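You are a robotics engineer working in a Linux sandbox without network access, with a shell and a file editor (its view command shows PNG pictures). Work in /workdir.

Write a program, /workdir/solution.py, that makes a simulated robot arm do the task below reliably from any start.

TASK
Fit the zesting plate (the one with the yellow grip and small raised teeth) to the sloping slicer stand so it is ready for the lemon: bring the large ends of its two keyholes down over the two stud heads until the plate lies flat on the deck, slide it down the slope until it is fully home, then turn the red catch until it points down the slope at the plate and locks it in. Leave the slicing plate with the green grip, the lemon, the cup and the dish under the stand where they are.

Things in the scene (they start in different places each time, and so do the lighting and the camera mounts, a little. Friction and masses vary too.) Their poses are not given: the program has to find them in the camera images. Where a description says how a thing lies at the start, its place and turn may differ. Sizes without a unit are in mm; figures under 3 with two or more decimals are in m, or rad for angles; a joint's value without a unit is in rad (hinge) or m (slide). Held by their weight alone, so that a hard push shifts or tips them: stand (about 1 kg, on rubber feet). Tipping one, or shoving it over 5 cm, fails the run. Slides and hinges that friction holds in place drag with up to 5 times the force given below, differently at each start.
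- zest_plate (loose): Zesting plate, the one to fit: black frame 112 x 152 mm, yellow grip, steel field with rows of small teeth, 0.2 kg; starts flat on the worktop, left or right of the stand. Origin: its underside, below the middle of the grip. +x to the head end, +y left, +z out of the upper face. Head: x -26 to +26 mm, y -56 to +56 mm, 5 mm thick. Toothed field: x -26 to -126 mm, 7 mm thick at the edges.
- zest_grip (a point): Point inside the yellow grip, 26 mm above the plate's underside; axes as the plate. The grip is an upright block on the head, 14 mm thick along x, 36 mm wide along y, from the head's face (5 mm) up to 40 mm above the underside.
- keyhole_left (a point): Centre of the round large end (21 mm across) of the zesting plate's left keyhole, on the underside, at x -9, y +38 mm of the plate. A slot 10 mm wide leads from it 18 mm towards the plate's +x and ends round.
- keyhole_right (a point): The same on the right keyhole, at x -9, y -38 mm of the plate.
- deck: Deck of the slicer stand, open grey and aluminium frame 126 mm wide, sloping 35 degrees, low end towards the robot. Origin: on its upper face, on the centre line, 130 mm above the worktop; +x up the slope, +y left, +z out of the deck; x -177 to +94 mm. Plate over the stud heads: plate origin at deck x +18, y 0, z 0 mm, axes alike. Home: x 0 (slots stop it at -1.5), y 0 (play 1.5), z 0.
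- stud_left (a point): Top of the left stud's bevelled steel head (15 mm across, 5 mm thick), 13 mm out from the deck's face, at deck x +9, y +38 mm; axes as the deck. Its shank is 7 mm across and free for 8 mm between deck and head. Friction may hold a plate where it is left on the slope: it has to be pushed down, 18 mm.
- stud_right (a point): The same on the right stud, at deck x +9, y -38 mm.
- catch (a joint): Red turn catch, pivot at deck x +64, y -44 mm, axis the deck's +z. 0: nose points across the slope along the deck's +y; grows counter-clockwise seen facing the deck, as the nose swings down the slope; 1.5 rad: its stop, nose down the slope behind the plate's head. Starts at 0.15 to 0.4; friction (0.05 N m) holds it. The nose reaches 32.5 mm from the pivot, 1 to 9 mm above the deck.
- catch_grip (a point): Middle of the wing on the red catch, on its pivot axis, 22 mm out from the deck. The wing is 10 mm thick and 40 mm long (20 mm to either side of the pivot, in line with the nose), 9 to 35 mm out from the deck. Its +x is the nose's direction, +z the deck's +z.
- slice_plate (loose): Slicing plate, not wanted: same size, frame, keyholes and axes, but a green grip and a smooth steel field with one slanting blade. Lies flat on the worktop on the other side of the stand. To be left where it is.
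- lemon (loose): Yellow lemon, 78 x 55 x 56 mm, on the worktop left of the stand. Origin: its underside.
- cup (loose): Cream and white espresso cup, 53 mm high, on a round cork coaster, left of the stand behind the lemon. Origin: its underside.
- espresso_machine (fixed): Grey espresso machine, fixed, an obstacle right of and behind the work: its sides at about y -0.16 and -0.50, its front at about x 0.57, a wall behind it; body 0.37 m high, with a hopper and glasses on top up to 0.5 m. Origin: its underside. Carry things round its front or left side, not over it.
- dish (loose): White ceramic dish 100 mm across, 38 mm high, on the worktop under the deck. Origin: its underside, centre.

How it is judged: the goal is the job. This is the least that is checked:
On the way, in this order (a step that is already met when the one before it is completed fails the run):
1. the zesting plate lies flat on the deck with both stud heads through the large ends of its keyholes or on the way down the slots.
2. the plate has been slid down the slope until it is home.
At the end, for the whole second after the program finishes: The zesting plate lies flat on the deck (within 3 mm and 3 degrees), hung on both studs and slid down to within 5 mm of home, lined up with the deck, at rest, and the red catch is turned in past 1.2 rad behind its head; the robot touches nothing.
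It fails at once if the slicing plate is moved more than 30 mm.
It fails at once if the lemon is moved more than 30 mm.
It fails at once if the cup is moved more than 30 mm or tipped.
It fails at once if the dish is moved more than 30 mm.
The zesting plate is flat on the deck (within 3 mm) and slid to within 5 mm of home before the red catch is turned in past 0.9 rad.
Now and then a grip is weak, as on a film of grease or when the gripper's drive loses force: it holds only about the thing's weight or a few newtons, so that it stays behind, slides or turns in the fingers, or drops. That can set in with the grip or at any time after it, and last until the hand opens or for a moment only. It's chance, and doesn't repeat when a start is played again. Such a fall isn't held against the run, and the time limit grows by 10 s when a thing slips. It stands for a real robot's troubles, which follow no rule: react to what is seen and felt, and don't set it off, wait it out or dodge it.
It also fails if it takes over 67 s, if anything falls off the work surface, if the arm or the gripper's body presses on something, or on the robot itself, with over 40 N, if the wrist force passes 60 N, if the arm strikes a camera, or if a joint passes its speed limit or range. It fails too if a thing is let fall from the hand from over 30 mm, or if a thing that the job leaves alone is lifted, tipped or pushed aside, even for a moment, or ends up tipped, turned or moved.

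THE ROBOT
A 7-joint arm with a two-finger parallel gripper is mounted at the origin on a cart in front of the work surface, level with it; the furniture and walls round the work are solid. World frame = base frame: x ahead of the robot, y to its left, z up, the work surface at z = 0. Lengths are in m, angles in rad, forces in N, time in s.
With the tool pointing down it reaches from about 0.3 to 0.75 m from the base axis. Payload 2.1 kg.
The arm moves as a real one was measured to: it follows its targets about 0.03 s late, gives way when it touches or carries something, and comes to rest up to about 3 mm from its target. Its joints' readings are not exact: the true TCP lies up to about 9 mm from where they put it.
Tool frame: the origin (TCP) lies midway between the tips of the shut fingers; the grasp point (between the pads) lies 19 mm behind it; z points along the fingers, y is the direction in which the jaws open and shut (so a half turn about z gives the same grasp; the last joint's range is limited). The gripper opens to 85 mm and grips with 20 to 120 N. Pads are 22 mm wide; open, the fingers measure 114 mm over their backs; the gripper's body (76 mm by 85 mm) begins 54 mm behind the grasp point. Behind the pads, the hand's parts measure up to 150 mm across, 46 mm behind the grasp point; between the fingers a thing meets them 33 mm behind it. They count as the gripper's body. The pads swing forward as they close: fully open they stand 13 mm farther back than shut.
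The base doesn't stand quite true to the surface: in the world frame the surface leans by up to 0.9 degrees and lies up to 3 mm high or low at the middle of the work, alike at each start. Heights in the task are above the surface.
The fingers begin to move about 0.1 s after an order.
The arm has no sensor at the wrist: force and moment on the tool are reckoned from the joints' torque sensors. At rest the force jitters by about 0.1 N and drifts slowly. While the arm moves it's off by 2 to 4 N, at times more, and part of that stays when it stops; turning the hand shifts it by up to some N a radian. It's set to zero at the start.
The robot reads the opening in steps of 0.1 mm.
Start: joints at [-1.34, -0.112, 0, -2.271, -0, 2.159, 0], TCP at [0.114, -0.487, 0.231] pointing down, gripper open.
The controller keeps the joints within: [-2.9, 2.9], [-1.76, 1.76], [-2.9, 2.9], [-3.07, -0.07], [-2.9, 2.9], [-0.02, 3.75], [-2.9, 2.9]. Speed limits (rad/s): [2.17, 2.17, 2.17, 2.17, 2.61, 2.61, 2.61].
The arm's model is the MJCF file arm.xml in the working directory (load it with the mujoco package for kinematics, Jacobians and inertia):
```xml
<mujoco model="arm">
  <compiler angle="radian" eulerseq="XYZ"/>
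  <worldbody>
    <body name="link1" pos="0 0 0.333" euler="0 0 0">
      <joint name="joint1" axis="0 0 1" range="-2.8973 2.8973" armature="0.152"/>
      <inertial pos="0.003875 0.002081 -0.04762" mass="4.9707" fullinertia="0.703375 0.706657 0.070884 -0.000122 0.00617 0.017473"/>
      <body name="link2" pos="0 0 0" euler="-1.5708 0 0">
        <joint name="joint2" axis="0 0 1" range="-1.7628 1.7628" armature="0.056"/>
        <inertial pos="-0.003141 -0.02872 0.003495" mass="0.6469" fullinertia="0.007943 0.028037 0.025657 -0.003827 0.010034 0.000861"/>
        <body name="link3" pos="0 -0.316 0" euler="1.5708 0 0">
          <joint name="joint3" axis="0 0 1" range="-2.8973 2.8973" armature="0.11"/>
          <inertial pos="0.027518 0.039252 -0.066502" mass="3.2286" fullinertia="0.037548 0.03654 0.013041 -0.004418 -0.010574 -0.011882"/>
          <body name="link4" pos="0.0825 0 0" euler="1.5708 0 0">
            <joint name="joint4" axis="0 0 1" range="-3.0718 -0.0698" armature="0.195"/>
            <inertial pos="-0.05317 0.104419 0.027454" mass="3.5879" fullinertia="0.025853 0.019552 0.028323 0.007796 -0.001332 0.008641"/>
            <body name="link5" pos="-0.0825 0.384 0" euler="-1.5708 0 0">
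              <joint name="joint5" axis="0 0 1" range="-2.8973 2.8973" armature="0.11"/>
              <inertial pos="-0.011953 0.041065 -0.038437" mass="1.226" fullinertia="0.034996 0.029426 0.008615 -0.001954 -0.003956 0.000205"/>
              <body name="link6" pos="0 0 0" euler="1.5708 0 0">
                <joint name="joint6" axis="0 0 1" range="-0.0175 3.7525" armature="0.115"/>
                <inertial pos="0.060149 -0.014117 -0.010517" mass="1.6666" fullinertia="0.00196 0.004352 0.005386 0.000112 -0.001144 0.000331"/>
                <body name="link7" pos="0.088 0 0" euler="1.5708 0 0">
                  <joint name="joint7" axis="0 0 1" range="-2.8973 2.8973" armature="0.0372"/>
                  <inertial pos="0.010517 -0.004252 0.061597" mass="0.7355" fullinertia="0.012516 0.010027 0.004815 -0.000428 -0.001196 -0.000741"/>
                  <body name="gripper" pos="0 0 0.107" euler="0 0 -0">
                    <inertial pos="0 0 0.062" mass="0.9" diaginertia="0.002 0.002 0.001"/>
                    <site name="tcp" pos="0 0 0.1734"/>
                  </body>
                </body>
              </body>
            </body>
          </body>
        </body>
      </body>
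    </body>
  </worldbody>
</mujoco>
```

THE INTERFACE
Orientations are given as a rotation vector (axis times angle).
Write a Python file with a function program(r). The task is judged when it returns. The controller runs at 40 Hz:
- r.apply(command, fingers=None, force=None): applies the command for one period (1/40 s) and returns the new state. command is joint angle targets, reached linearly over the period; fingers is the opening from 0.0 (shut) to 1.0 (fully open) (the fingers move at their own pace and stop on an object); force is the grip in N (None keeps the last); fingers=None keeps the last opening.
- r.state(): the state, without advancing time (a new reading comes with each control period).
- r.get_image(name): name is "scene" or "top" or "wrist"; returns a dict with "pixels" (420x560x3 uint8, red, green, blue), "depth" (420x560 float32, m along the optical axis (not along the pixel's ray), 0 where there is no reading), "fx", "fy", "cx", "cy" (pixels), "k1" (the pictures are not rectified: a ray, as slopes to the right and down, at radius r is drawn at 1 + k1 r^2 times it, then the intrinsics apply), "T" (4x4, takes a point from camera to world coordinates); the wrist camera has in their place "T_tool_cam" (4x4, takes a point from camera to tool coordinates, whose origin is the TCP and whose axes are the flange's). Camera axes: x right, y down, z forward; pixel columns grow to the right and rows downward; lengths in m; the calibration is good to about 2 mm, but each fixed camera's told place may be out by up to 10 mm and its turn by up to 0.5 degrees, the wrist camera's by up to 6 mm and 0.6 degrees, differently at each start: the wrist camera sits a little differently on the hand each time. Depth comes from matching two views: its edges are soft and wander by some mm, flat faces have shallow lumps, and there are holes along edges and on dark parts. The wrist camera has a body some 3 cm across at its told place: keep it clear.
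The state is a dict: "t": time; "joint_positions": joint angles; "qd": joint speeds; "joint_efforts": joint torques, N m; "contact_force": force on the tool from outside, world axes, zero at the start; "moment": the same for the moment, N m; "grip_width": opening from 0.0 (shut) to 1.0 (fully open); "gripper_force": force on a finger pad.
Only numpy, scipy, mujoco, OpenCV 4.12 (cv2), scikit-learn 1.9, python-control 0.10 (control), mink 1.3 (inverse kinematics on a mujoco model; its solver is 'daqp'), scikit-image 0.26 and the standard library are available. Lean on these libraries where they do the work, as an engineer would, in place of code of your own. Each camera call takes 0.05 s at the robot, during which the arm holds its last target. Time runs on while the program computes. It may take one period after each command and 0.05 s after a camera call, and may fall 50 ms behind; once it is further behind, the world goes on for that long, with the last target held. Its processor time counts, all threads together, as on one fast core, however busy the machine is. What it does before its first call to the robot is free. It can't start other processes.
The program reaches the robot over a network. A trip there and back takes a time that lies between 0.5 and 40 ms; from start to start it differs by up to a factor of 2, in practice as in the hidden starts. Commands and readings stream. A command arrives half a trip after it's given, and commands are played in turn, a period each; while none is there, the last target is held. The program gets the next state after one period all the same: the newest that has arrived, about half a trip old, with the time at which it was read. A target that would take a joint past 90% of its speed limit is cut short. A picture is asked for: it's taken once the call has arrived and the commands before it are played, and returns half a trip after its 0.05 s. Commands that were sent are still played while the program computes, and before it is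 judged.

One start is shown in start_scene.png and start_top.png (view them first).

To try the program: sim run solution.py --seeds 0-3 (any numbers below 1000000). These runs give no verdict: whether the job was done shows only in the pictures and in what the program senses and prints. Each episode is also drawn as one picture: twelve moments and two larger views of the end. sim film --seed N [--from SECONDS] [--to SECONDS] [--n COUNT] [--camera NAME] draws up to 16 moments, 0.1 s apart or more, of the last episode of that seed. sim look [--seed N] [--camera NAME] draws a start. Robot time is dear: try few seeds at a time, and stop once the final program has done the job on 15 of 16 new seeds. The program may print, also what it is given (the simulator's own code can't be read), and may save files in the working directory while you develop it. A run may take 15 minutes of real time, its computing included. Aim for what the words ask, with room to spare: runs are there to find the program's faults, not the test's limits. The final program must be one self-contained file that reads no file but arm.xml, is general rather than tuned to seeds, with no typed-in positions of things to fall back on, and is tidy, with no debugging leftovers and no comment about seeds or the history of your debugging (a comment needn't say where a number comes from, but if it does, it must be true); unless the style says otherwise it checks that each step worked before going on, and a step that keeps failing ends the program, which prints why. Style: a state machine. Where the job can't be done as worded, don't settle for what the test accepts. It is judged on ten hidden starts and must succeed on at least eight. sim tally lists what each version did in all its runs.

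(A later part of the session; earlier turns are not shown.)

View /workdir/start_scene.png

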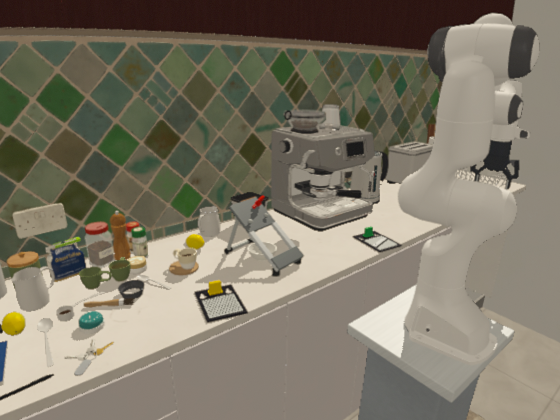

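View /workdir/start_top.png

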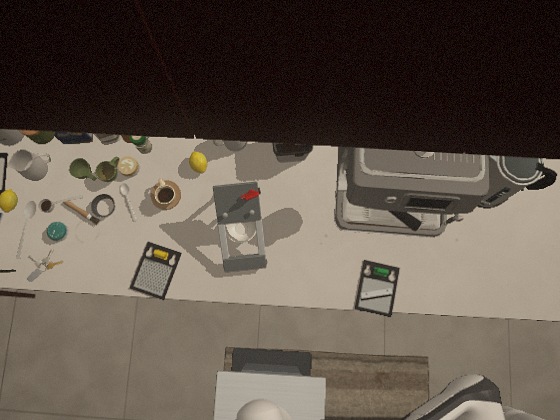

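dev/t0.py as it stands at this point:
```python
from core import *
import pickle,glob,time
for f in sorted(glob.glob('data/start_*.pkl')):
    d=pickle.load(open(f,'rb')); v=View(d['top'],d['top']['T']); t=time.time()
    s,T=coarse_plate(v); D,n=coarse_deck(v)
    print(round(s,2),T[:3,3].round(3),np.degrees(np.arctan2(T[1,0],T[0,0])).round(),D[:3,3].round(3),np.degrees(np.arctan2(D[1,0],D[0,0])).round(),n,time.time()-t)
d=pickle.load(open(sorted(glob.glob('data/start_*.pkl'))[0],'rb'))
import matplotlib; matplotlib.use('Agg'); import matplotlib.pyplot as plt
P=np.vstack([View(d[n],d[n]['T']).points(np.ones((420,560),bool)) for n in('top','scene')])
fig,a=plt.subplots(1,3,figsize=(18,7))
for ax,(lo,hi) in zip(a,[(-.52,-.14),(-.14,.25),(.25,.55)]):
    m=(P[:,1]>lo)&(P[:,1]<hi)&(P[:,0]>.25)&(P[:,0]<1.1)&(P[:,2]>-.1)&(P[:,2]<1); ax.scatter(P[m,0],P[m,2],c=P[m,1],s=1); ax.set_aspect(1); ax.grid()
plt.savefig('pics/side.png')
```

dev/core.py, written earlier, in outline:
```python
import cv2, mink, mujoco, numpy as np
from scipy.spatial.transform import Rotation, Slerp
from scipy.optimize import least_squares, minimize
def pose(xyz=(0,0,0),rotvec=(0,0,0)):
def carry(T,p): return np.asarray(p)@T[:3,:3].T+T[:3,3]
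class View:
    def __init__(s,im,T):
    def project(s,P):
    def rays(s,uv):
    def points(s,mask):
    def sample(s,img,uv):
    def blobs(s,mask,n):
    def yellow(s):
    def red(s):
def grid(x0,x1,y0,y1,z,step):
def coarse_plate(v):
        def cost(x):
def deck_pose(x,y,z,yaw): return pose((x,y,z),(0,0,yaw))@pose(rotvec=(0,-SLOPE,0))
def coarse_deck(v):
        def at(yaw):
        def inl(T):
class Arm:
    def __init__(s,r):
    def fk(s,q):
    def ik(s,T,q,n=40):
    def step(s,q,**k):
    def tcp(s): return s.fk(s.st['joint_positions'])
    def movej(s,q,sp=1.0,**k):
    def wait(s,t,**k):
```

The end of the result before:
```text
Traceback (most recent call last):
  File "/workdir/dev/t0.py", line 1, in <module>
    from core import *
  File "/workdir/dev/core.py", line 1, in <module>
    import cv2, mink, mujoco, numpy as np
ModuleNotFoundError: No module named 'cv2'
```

```bash
cd /workdir; echo $PYTHONPATH; python dev/t0.py
```

```text
0.48 [ 0.487 -0.292  0.   ] -96.0 [0.557 0.037 0.13 ] 6.0 1922 0.07714509963989258
0.73 [0.445 0.379 0.   ] -6.0 [0.625 0.079 0.13 ] 14.0 2066 0.06976628303527832
0.73 [ 0.425 -0.298  0.   ] 157.0 [0.657 0.072 0.13 ] -2.0 1681 0.060712575912475586
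0.68 [ 0.454 -0.285  0.   ] 12.0 [0.621 0.146 0.13 ] -14.0 2153 0.06664824485778809
0.59 [0.537 0.249 0.   ] -76.0 [0.652 0.049 0.13 ] -16.0 1574 0.0700232982635498
0.52 [0.454 0.326 0.   ] -17.0 [0.603 0.07  0.13 ] -4.0 2000 0.0655527114868164
0.62 [0.452 0.321 0.   ] -108.0 [0.62  0.049 0.13 ] -14.0 2096 0.06057381629943848
0.57 [0.476 0.343 0.   ] -8.0 [0.667 0.046 0.13 ] -8.0 2075 0.06336140632629395
```

View /workdir/pics/side.png

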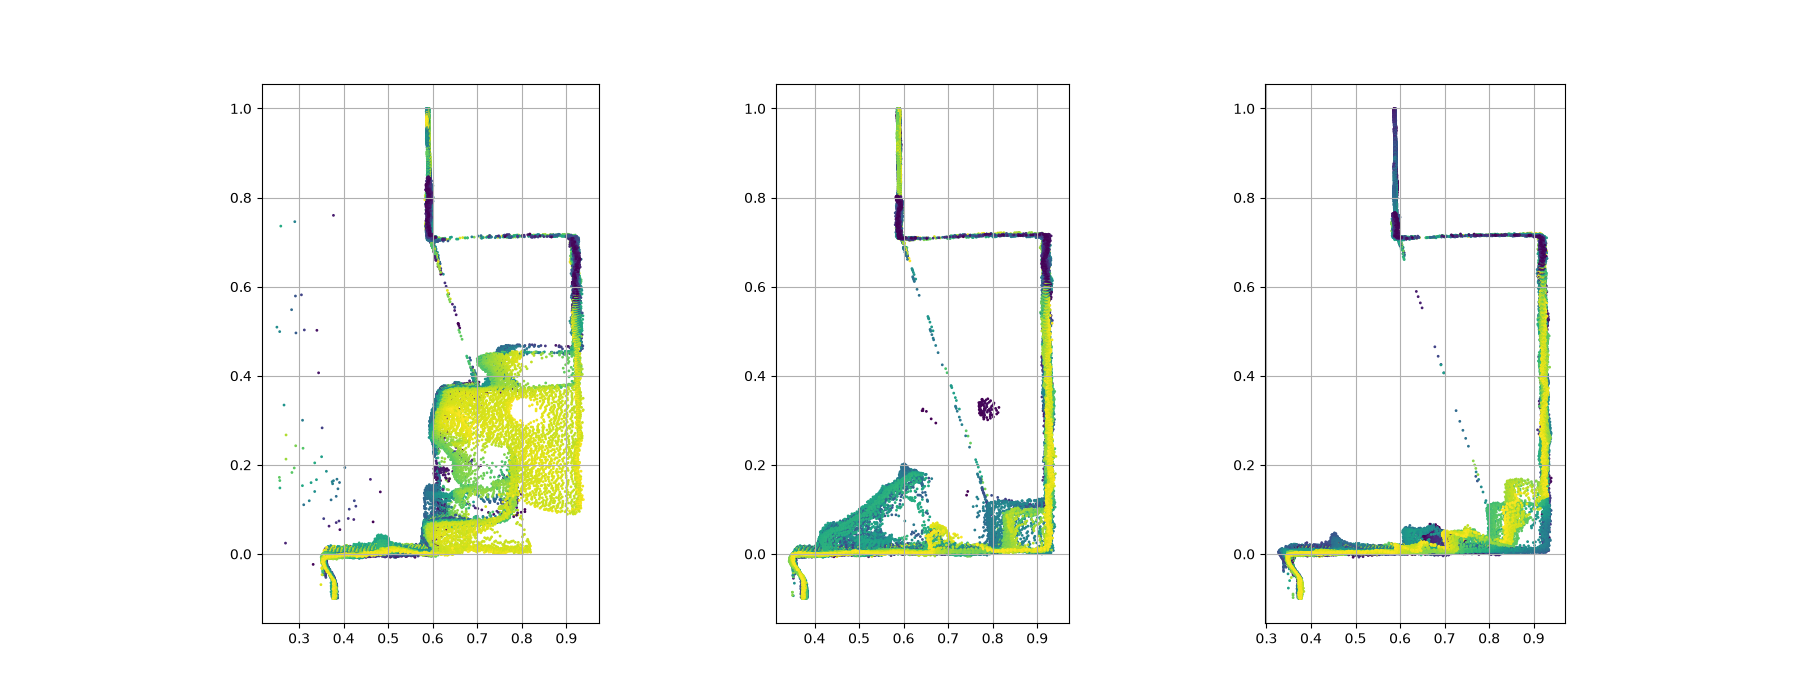

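```bash
cd /workdir; cat dev/core.py > dev/probe1.py; cat >> dev/probe1.py <<'E'
import pickle,time
def program(r):
    a=Arm(r); shots=[]
    def shot(n):
        a.wait(.3); im=r.get_image('wrist'); shots.append((n,im,a.tcp(),a.st))
    shot('start')
    im=r.get_image('top'); v=View(im,im['T']); s,P=coarse_plate(v); D,n=coarse_deck(v)
    side=min((1,-1),key=lambda sd:tool(P,(0,0,0),sd)[0,0]*-1)
    q=a.q.copy(); G=tool(P,(0,0,130),side); q[0]=np.arctan2(G[1,3],G[0,3]); q[6]=q[0]-np.arctan2(G[1,0],G[0,0])
    hi=a.ik(tool(P,(0,0,280),side),q)
    a.movej(hi,1.4); shot('p280')
    for z,f in((130,1),(70,.5)):
        a.movej(a.ik(tool(P,(0,0,z),side),a.q),fingers=f); a.wait(.3); shot(f'p{z}')
    a.movej(hi,fingers=0.16)
    for sd in (1,-1):
        G=tool(D,(0,0,160),sd); q=a.q.copy(); q[0]=0; q[6]=sd*1.57
        a.movej(a.ik(G,q),1.4); shot('d160')
        a.movej(a.ik(tool(D,(0,0,70),sd),a.q)); shot('d70')
        a.movej(a.ik(tool(D,(64,-44,80),sd),a.q),fingers=.5); a.wait(.3); shot('c80')
        a.movej(a.ik(G,a.q),fingers=0.16 if sd==1 else 0)
    shot('shut')
    pickle.dump((shots,a.log,P,D),open(f'/workdir/data/p1_{int(D[0,3]*1000)}.pkl','wb'))
E
sim run dev/probe1.py --seeds 0-1; cat > dev/show.py <<'E'
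import pickle,sys,cv2,numpy as np
sh=pickle.load(open(sys.argv[1],'rb'))[0]
ims=[]
for s in sh:
    o=s[1]['pixels'][...,::-1].copy(); cv2.putText(o,s[0],(5,20),0,.6,(255,0,0),2); ims.append(o)
while len(ims)%3: ims.append(ims[0]*0)
cv2.imwrite(sys.argv[2],np.vstack([np.hstack(ims[i:i+3]) for i in range(0,len(ims),3)]))
E
i=0; for f in data/p1_*; do python dev/show.py $f pics/s$i.png; i=$((i+1)); done
```

View /workdir/pics/s0.png

View /workdir/pics/s1.png

```text
seed 0: ran (19.6 s)
  peaks (forces smoothed over 0.04 s; joint_speed as a share of its limit): {'wrist_N': 6.55, 'joint_speed': 0.64}
seed 1: ran (21.89 s)
  peaks (forces smoothed over 0.04 s; joint_speed as a share of its limit): {'wrist_N': 4.72, 'joint_speed': 0.66}
seed 0 drawn, picture: /workdir/pics/film_10_0.png
seed 1 drawn, picture: /workdir/pics/film_10_1.png
2 run
```

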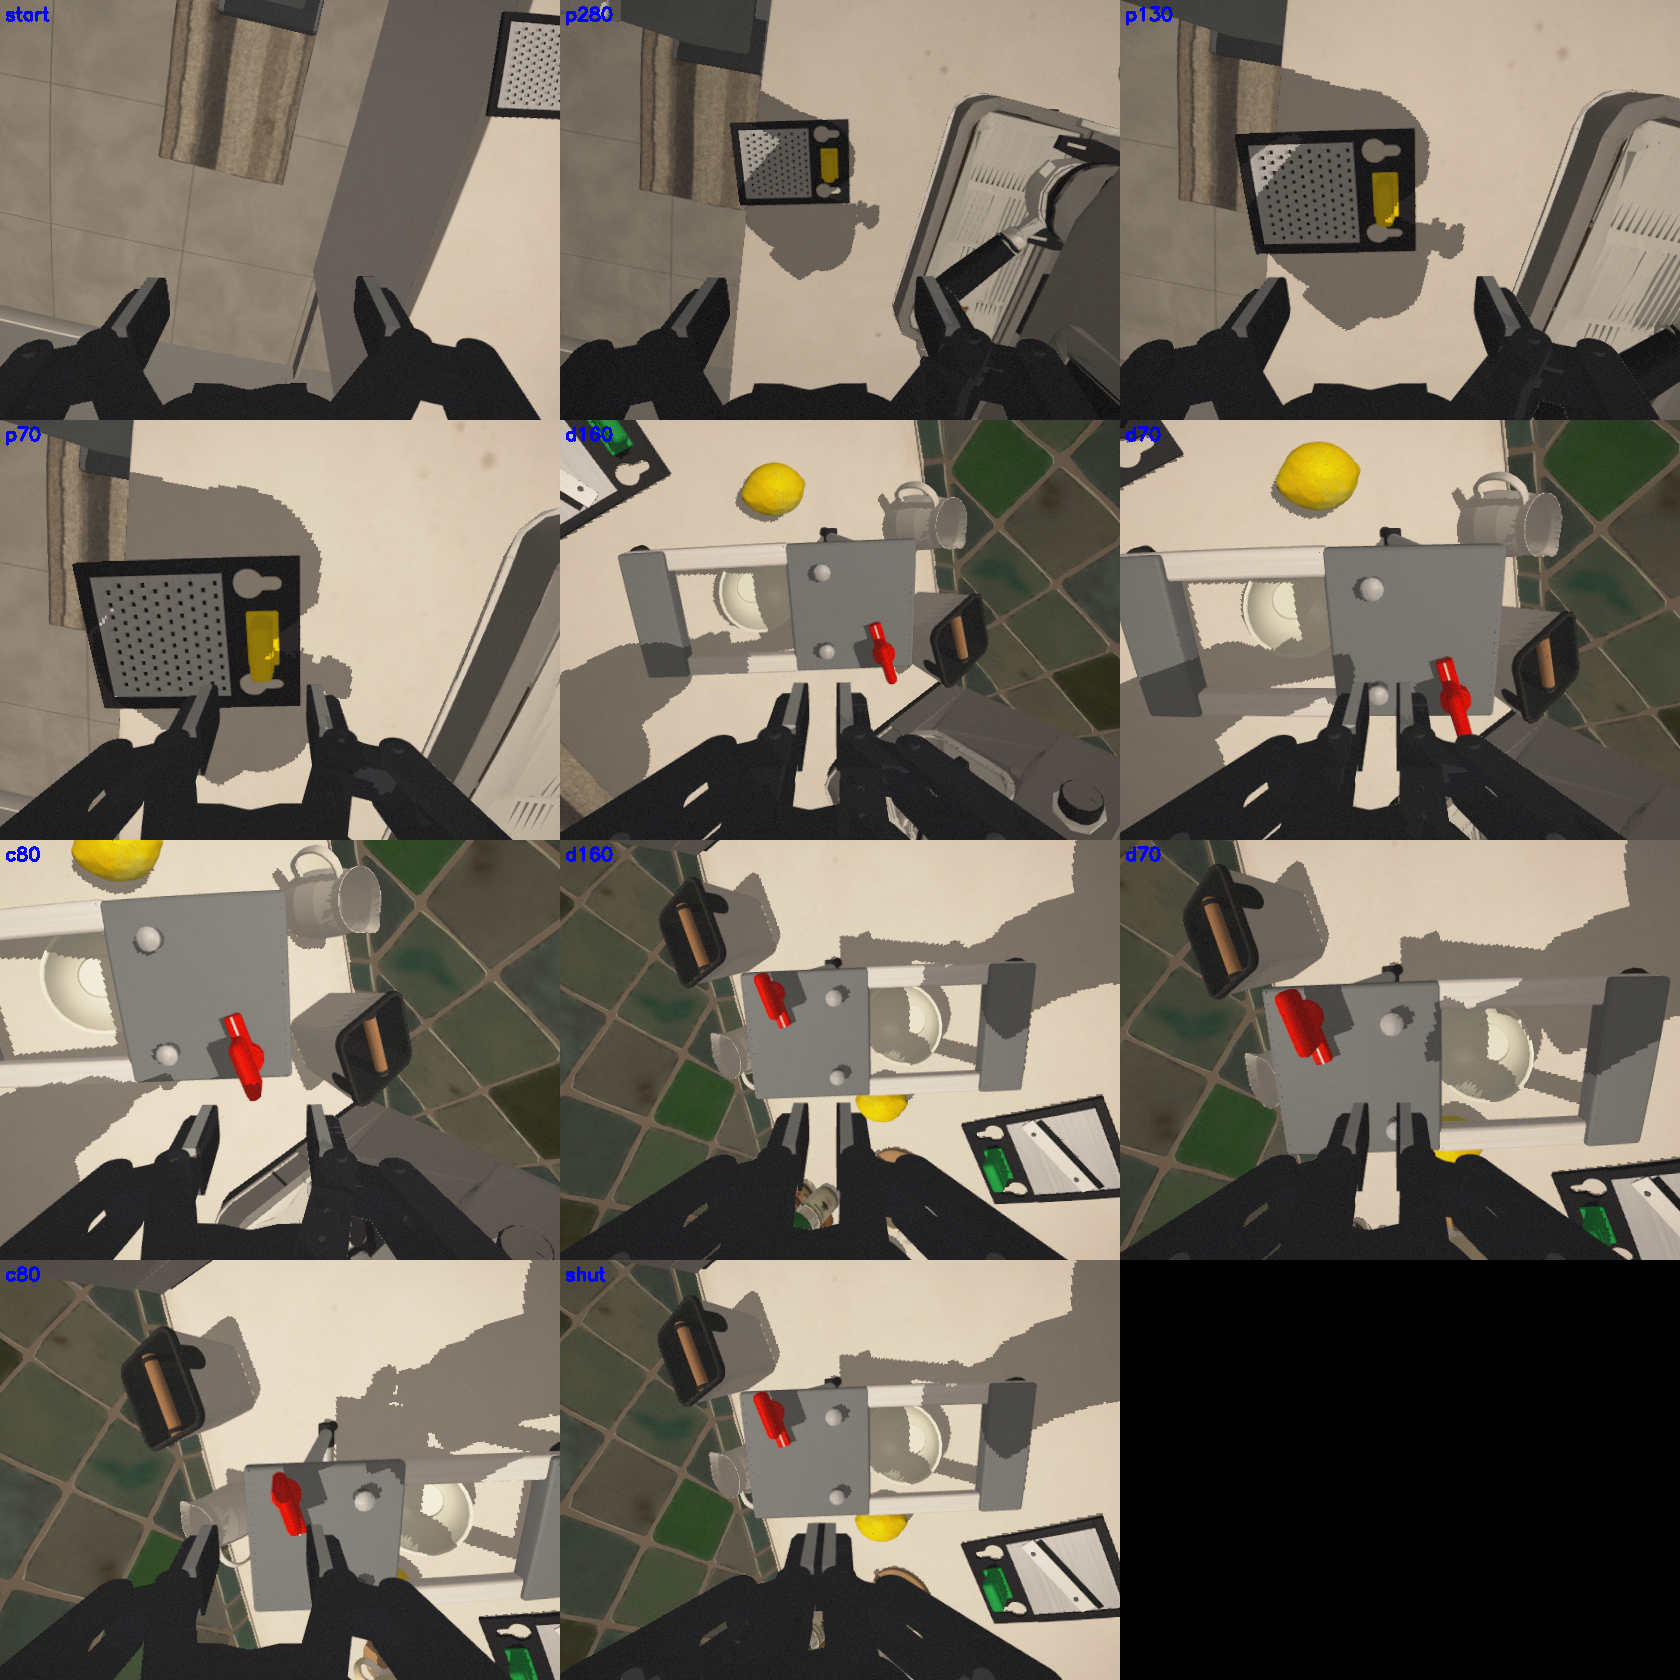

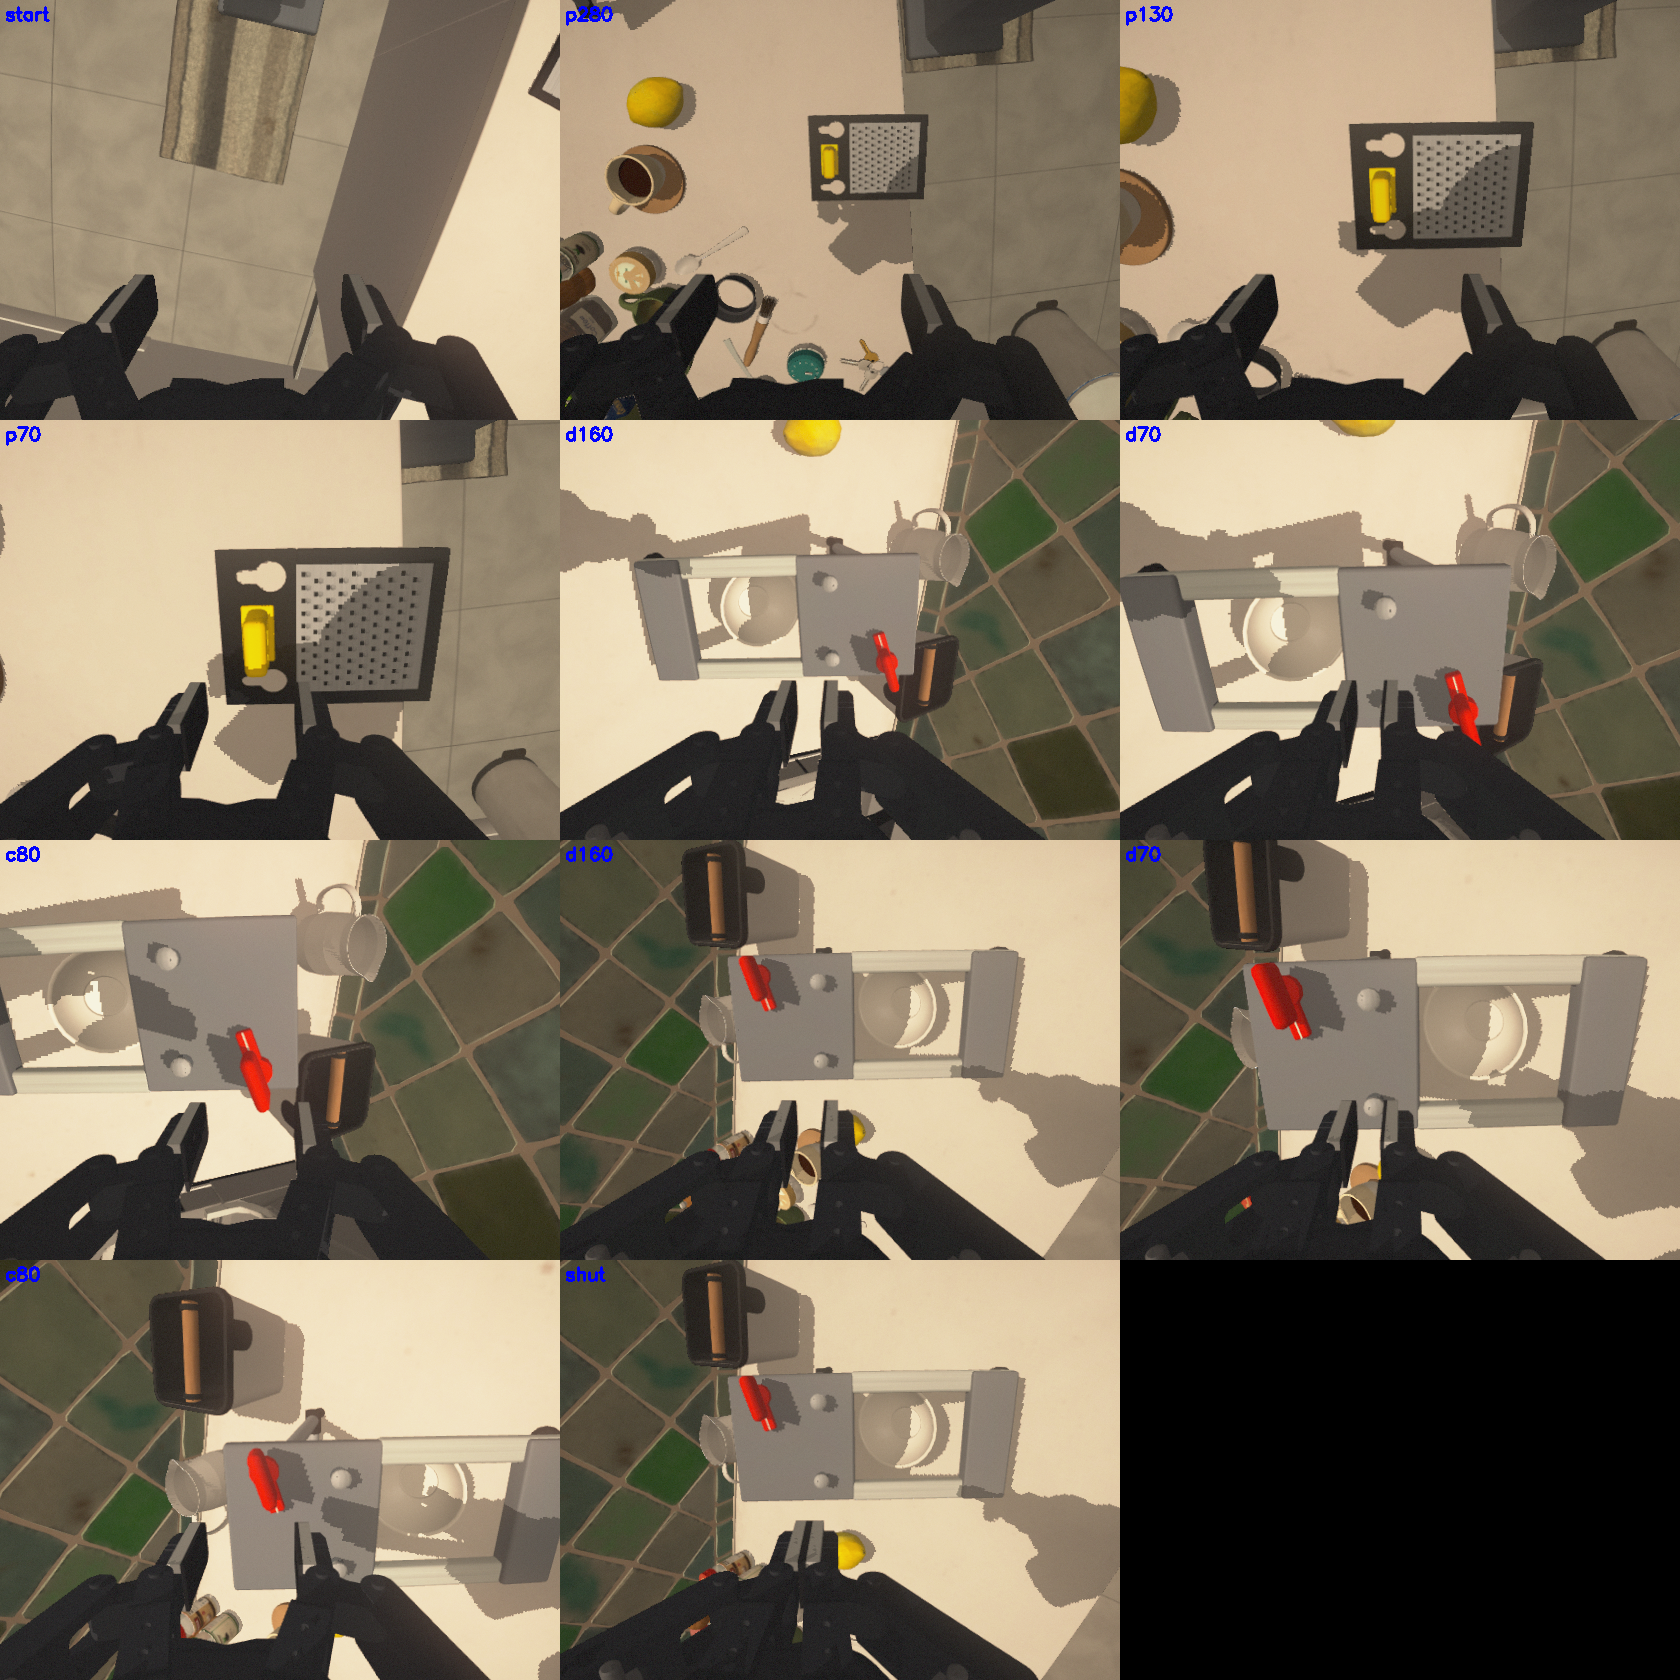

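```bash
cd /workdir; cat > dev/t1.py <<'E'
from core import *
import pickle,glob,time
import matplotlib; matplotlib.use('Agg'); import matplotlib.pyplot as plt
fs=sorted(glob.glob('data/p1_*'))
fig,ax=plt.subplots(4,3,figsize=(21,16))
for j,f in enumerate(fs):
  sh,log,P,D=pickle.load(open(f,'rb'))
  for k,i in enumerate((3,8)):
    n,im,T,st=sh[i]; v=View(im,T@im['T_tool_cam']); F=(P if n[0]=='p' else D).copy()
    A=v.points(np.ones((420,560),bool))
    for it in range(4):
        L=carry(inv(F),A); m=(abs(L[:,1])<.05)&(L[:,0]>-.17)&(L[:,0]<.08)&(abs(L[:,2])<(.015 if it<1 else .004))
        if n[0]=='p': m&=(L[:,0]>-.11)&(L[:,0]<-.03)
        c=np.linalg.lstsq(np.c_[L[m,:2],np.ones(m.sum())],L[m,2],rcond=None)[0]; F=F@pose((0,0,c[2]),(c[1],-c[0],0))
    print(n,F[:3,2],np.degrees(np.arccos(F[2,2])),F[:3,3],L[m,2].std())
    X,Y=np.meshgrid(np.arange(-.2,.12,.0004),np.arange(-.09,.09,.0004)); uv=v.project(carry(F,np.dstack([X,Y,0*X])))
    ax[j*2+k,0].imshow(v.sample(v.rgb,uv),extent=(-200,120,-90,90),origin='lower')
    m=(abs(L[:,1])<.09)&(L[:,0]>-.2)&(L[:,0]<.12)
    s=ax[j*2+k,1].scatter(L[m,0]*1e3,L[m,1]*1e3,c=L[m,2]*1e3,vmin=-6,vmax=6,s=3,cmap='turbo'); ax[j*2+k,1].set_aspect(1)
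    z=np.zeros((420,560))+np.nan; z[v.depth>0]=carry(inv(T),A)[:,2]*1e3
    ax[j*2+k,2].imshow(z,vmin=-60,vmax=60,cmap='turbo')
plt.tight_layout(); plt.savefig('pics/a.png',dpi=90)
class R:
    def state(s): return dict(joint_positions=np.zeros(7))
a=Arm(R()); fig,ax=plt.subplots(4,1,figsize=(18,12))
t=[s['t'] for q,s in log]
ax[0].plot(t,[(a.fk(s['joint_positions'])-a.fk(q))[:3,3]*1e3 for q,s in log]); ax[0].set_ylim(-6,6);ax[0].grid()
ax[1].plot(t,[(s['joint_positions']-q)*1e3 for q,s in log]); ax[1].set_ylim(-12,12); ax[1].legend(range(1,8))
ax[2].plot(t,[s['contact_force'] for q,s in log]); ax[3].plot(t,[s['grip_width'] for q,s in log])
plt.tight_layout(); plt.savefig('pics/b.png',dpi=90)
E
python dev/t1.py
```

View /workdir/pics/a.png

View /workdir/pics/b.png

```text
p70 [ 0.0048805  -0.01262837  0.99990835] 0.7757310528586903 [ 0.45451248 -0.28532344 -0.00235897] 0.0007889898194209419
d70 [-0.55558171  0.11353597  0.82367381] 34.545734506517746 [0.61726368 0.14670992 0.13598128] 0.0013161255330588668
p70 [-0.00442668 -0.0112638   0.99992676] 0.6934349864638829 [0.44475196 0.3788113  0.00277082] 0.0007867196128076216
d70 [-0.54468339 -0.1267      0.82901575] 34.00223563427042 [0.62665292 0.08126879 0.12880874] 0.001306965431072439
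```

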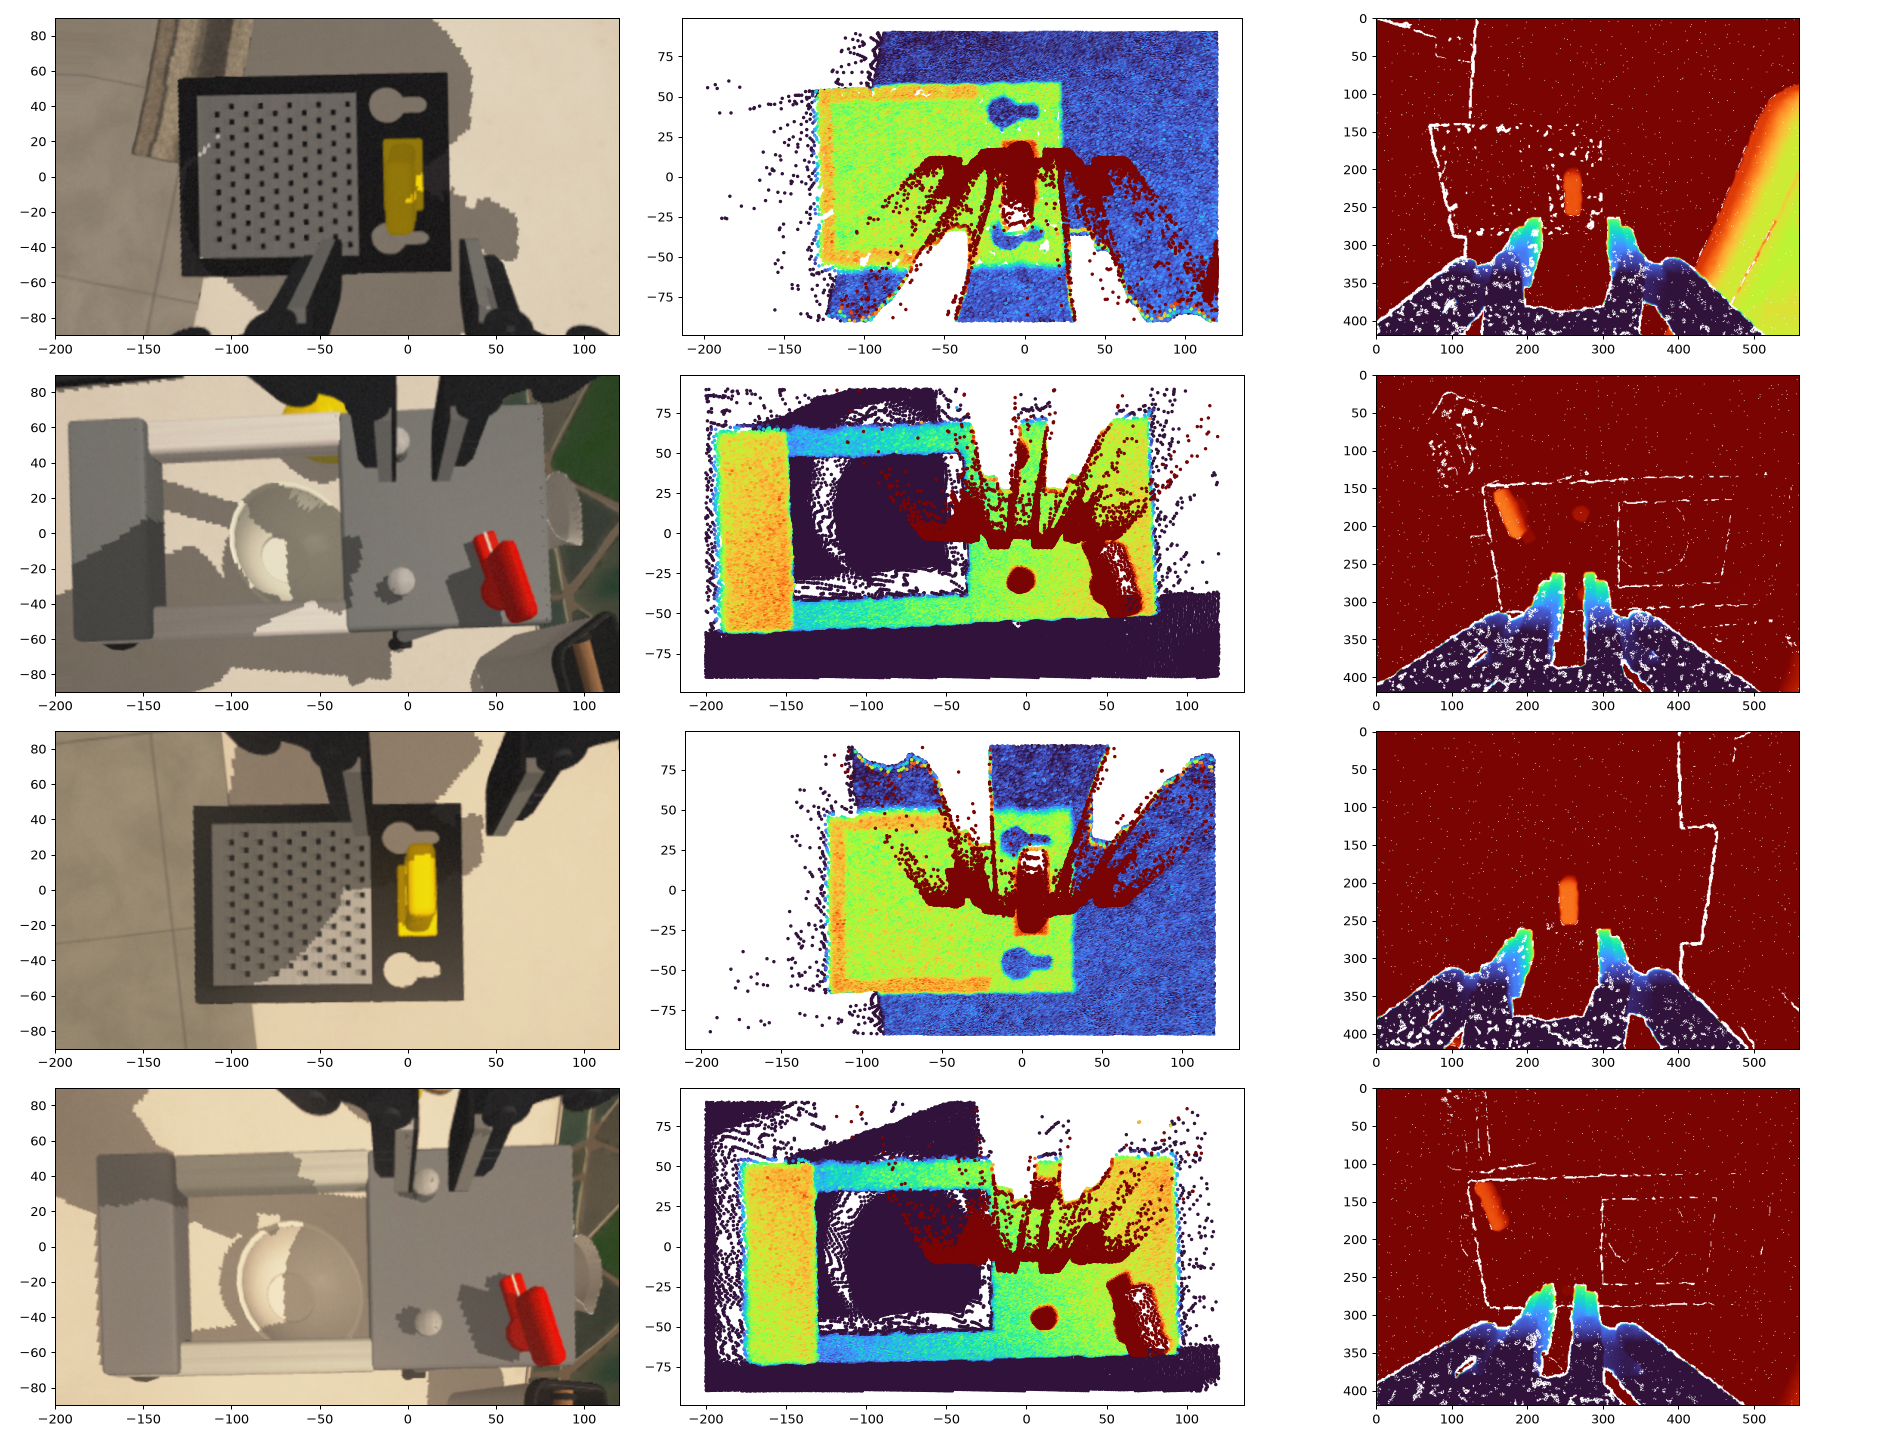

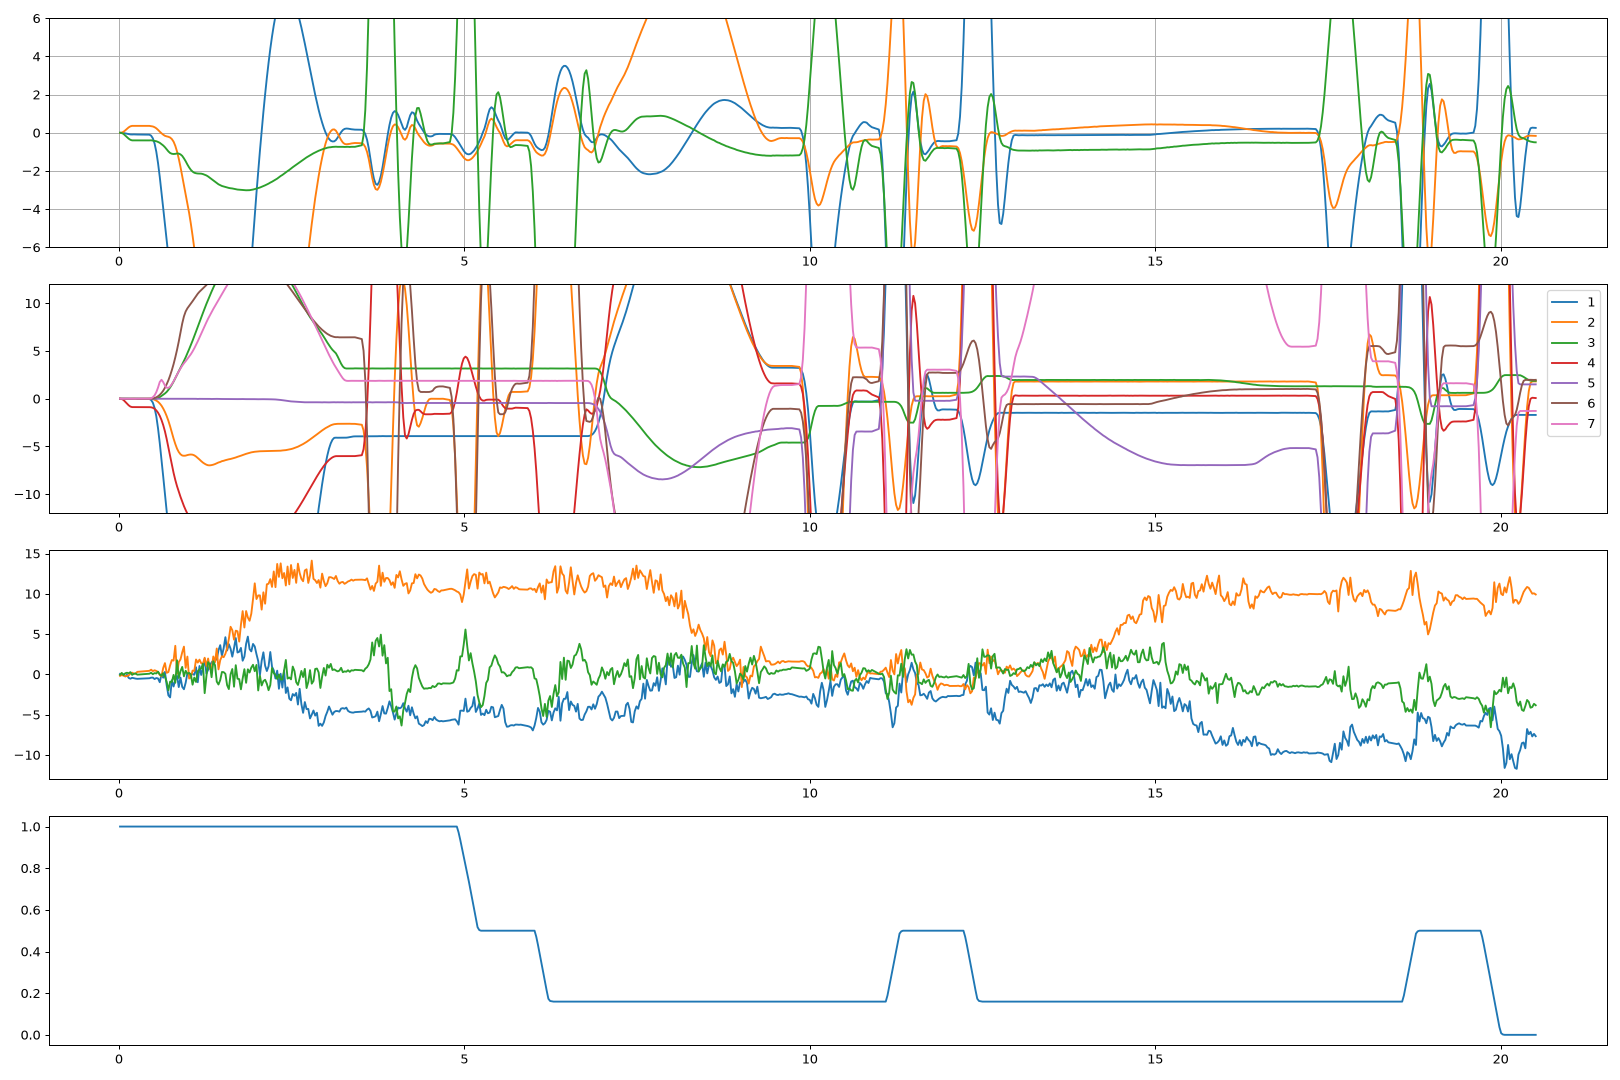

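```bash
cd /workdir; cat > dev/t2.py <<'E'
from core import *
import pickle,glob
fs=sorted(glob.glob('data/p1_*'))
a=pickle.load(open(fs[0],'rb'))[0]; b=pickle.load(open(fs[1],'rb'))[0]
def crop(s,x,y,w=200,h=150): return cv2.resize(s[1]['pixels'][y:y+h,x:x+w,::-1],None,fx=4,fy=4,interpolation=cv2.INTER_CUBIC)
cv2.imwrite('pics/a.png',np.vstack([np.hstack([crop(a[6],95,40),crop(b[8],120,105)]),np.hstack([crop(a[6],110,130),crop(b[3],200,120)]),np.hstack([crop(a[0],40,250),crop(b[0],280,250)])]))
E
python dev/t2.py
```

View /workdir/pics/a.png

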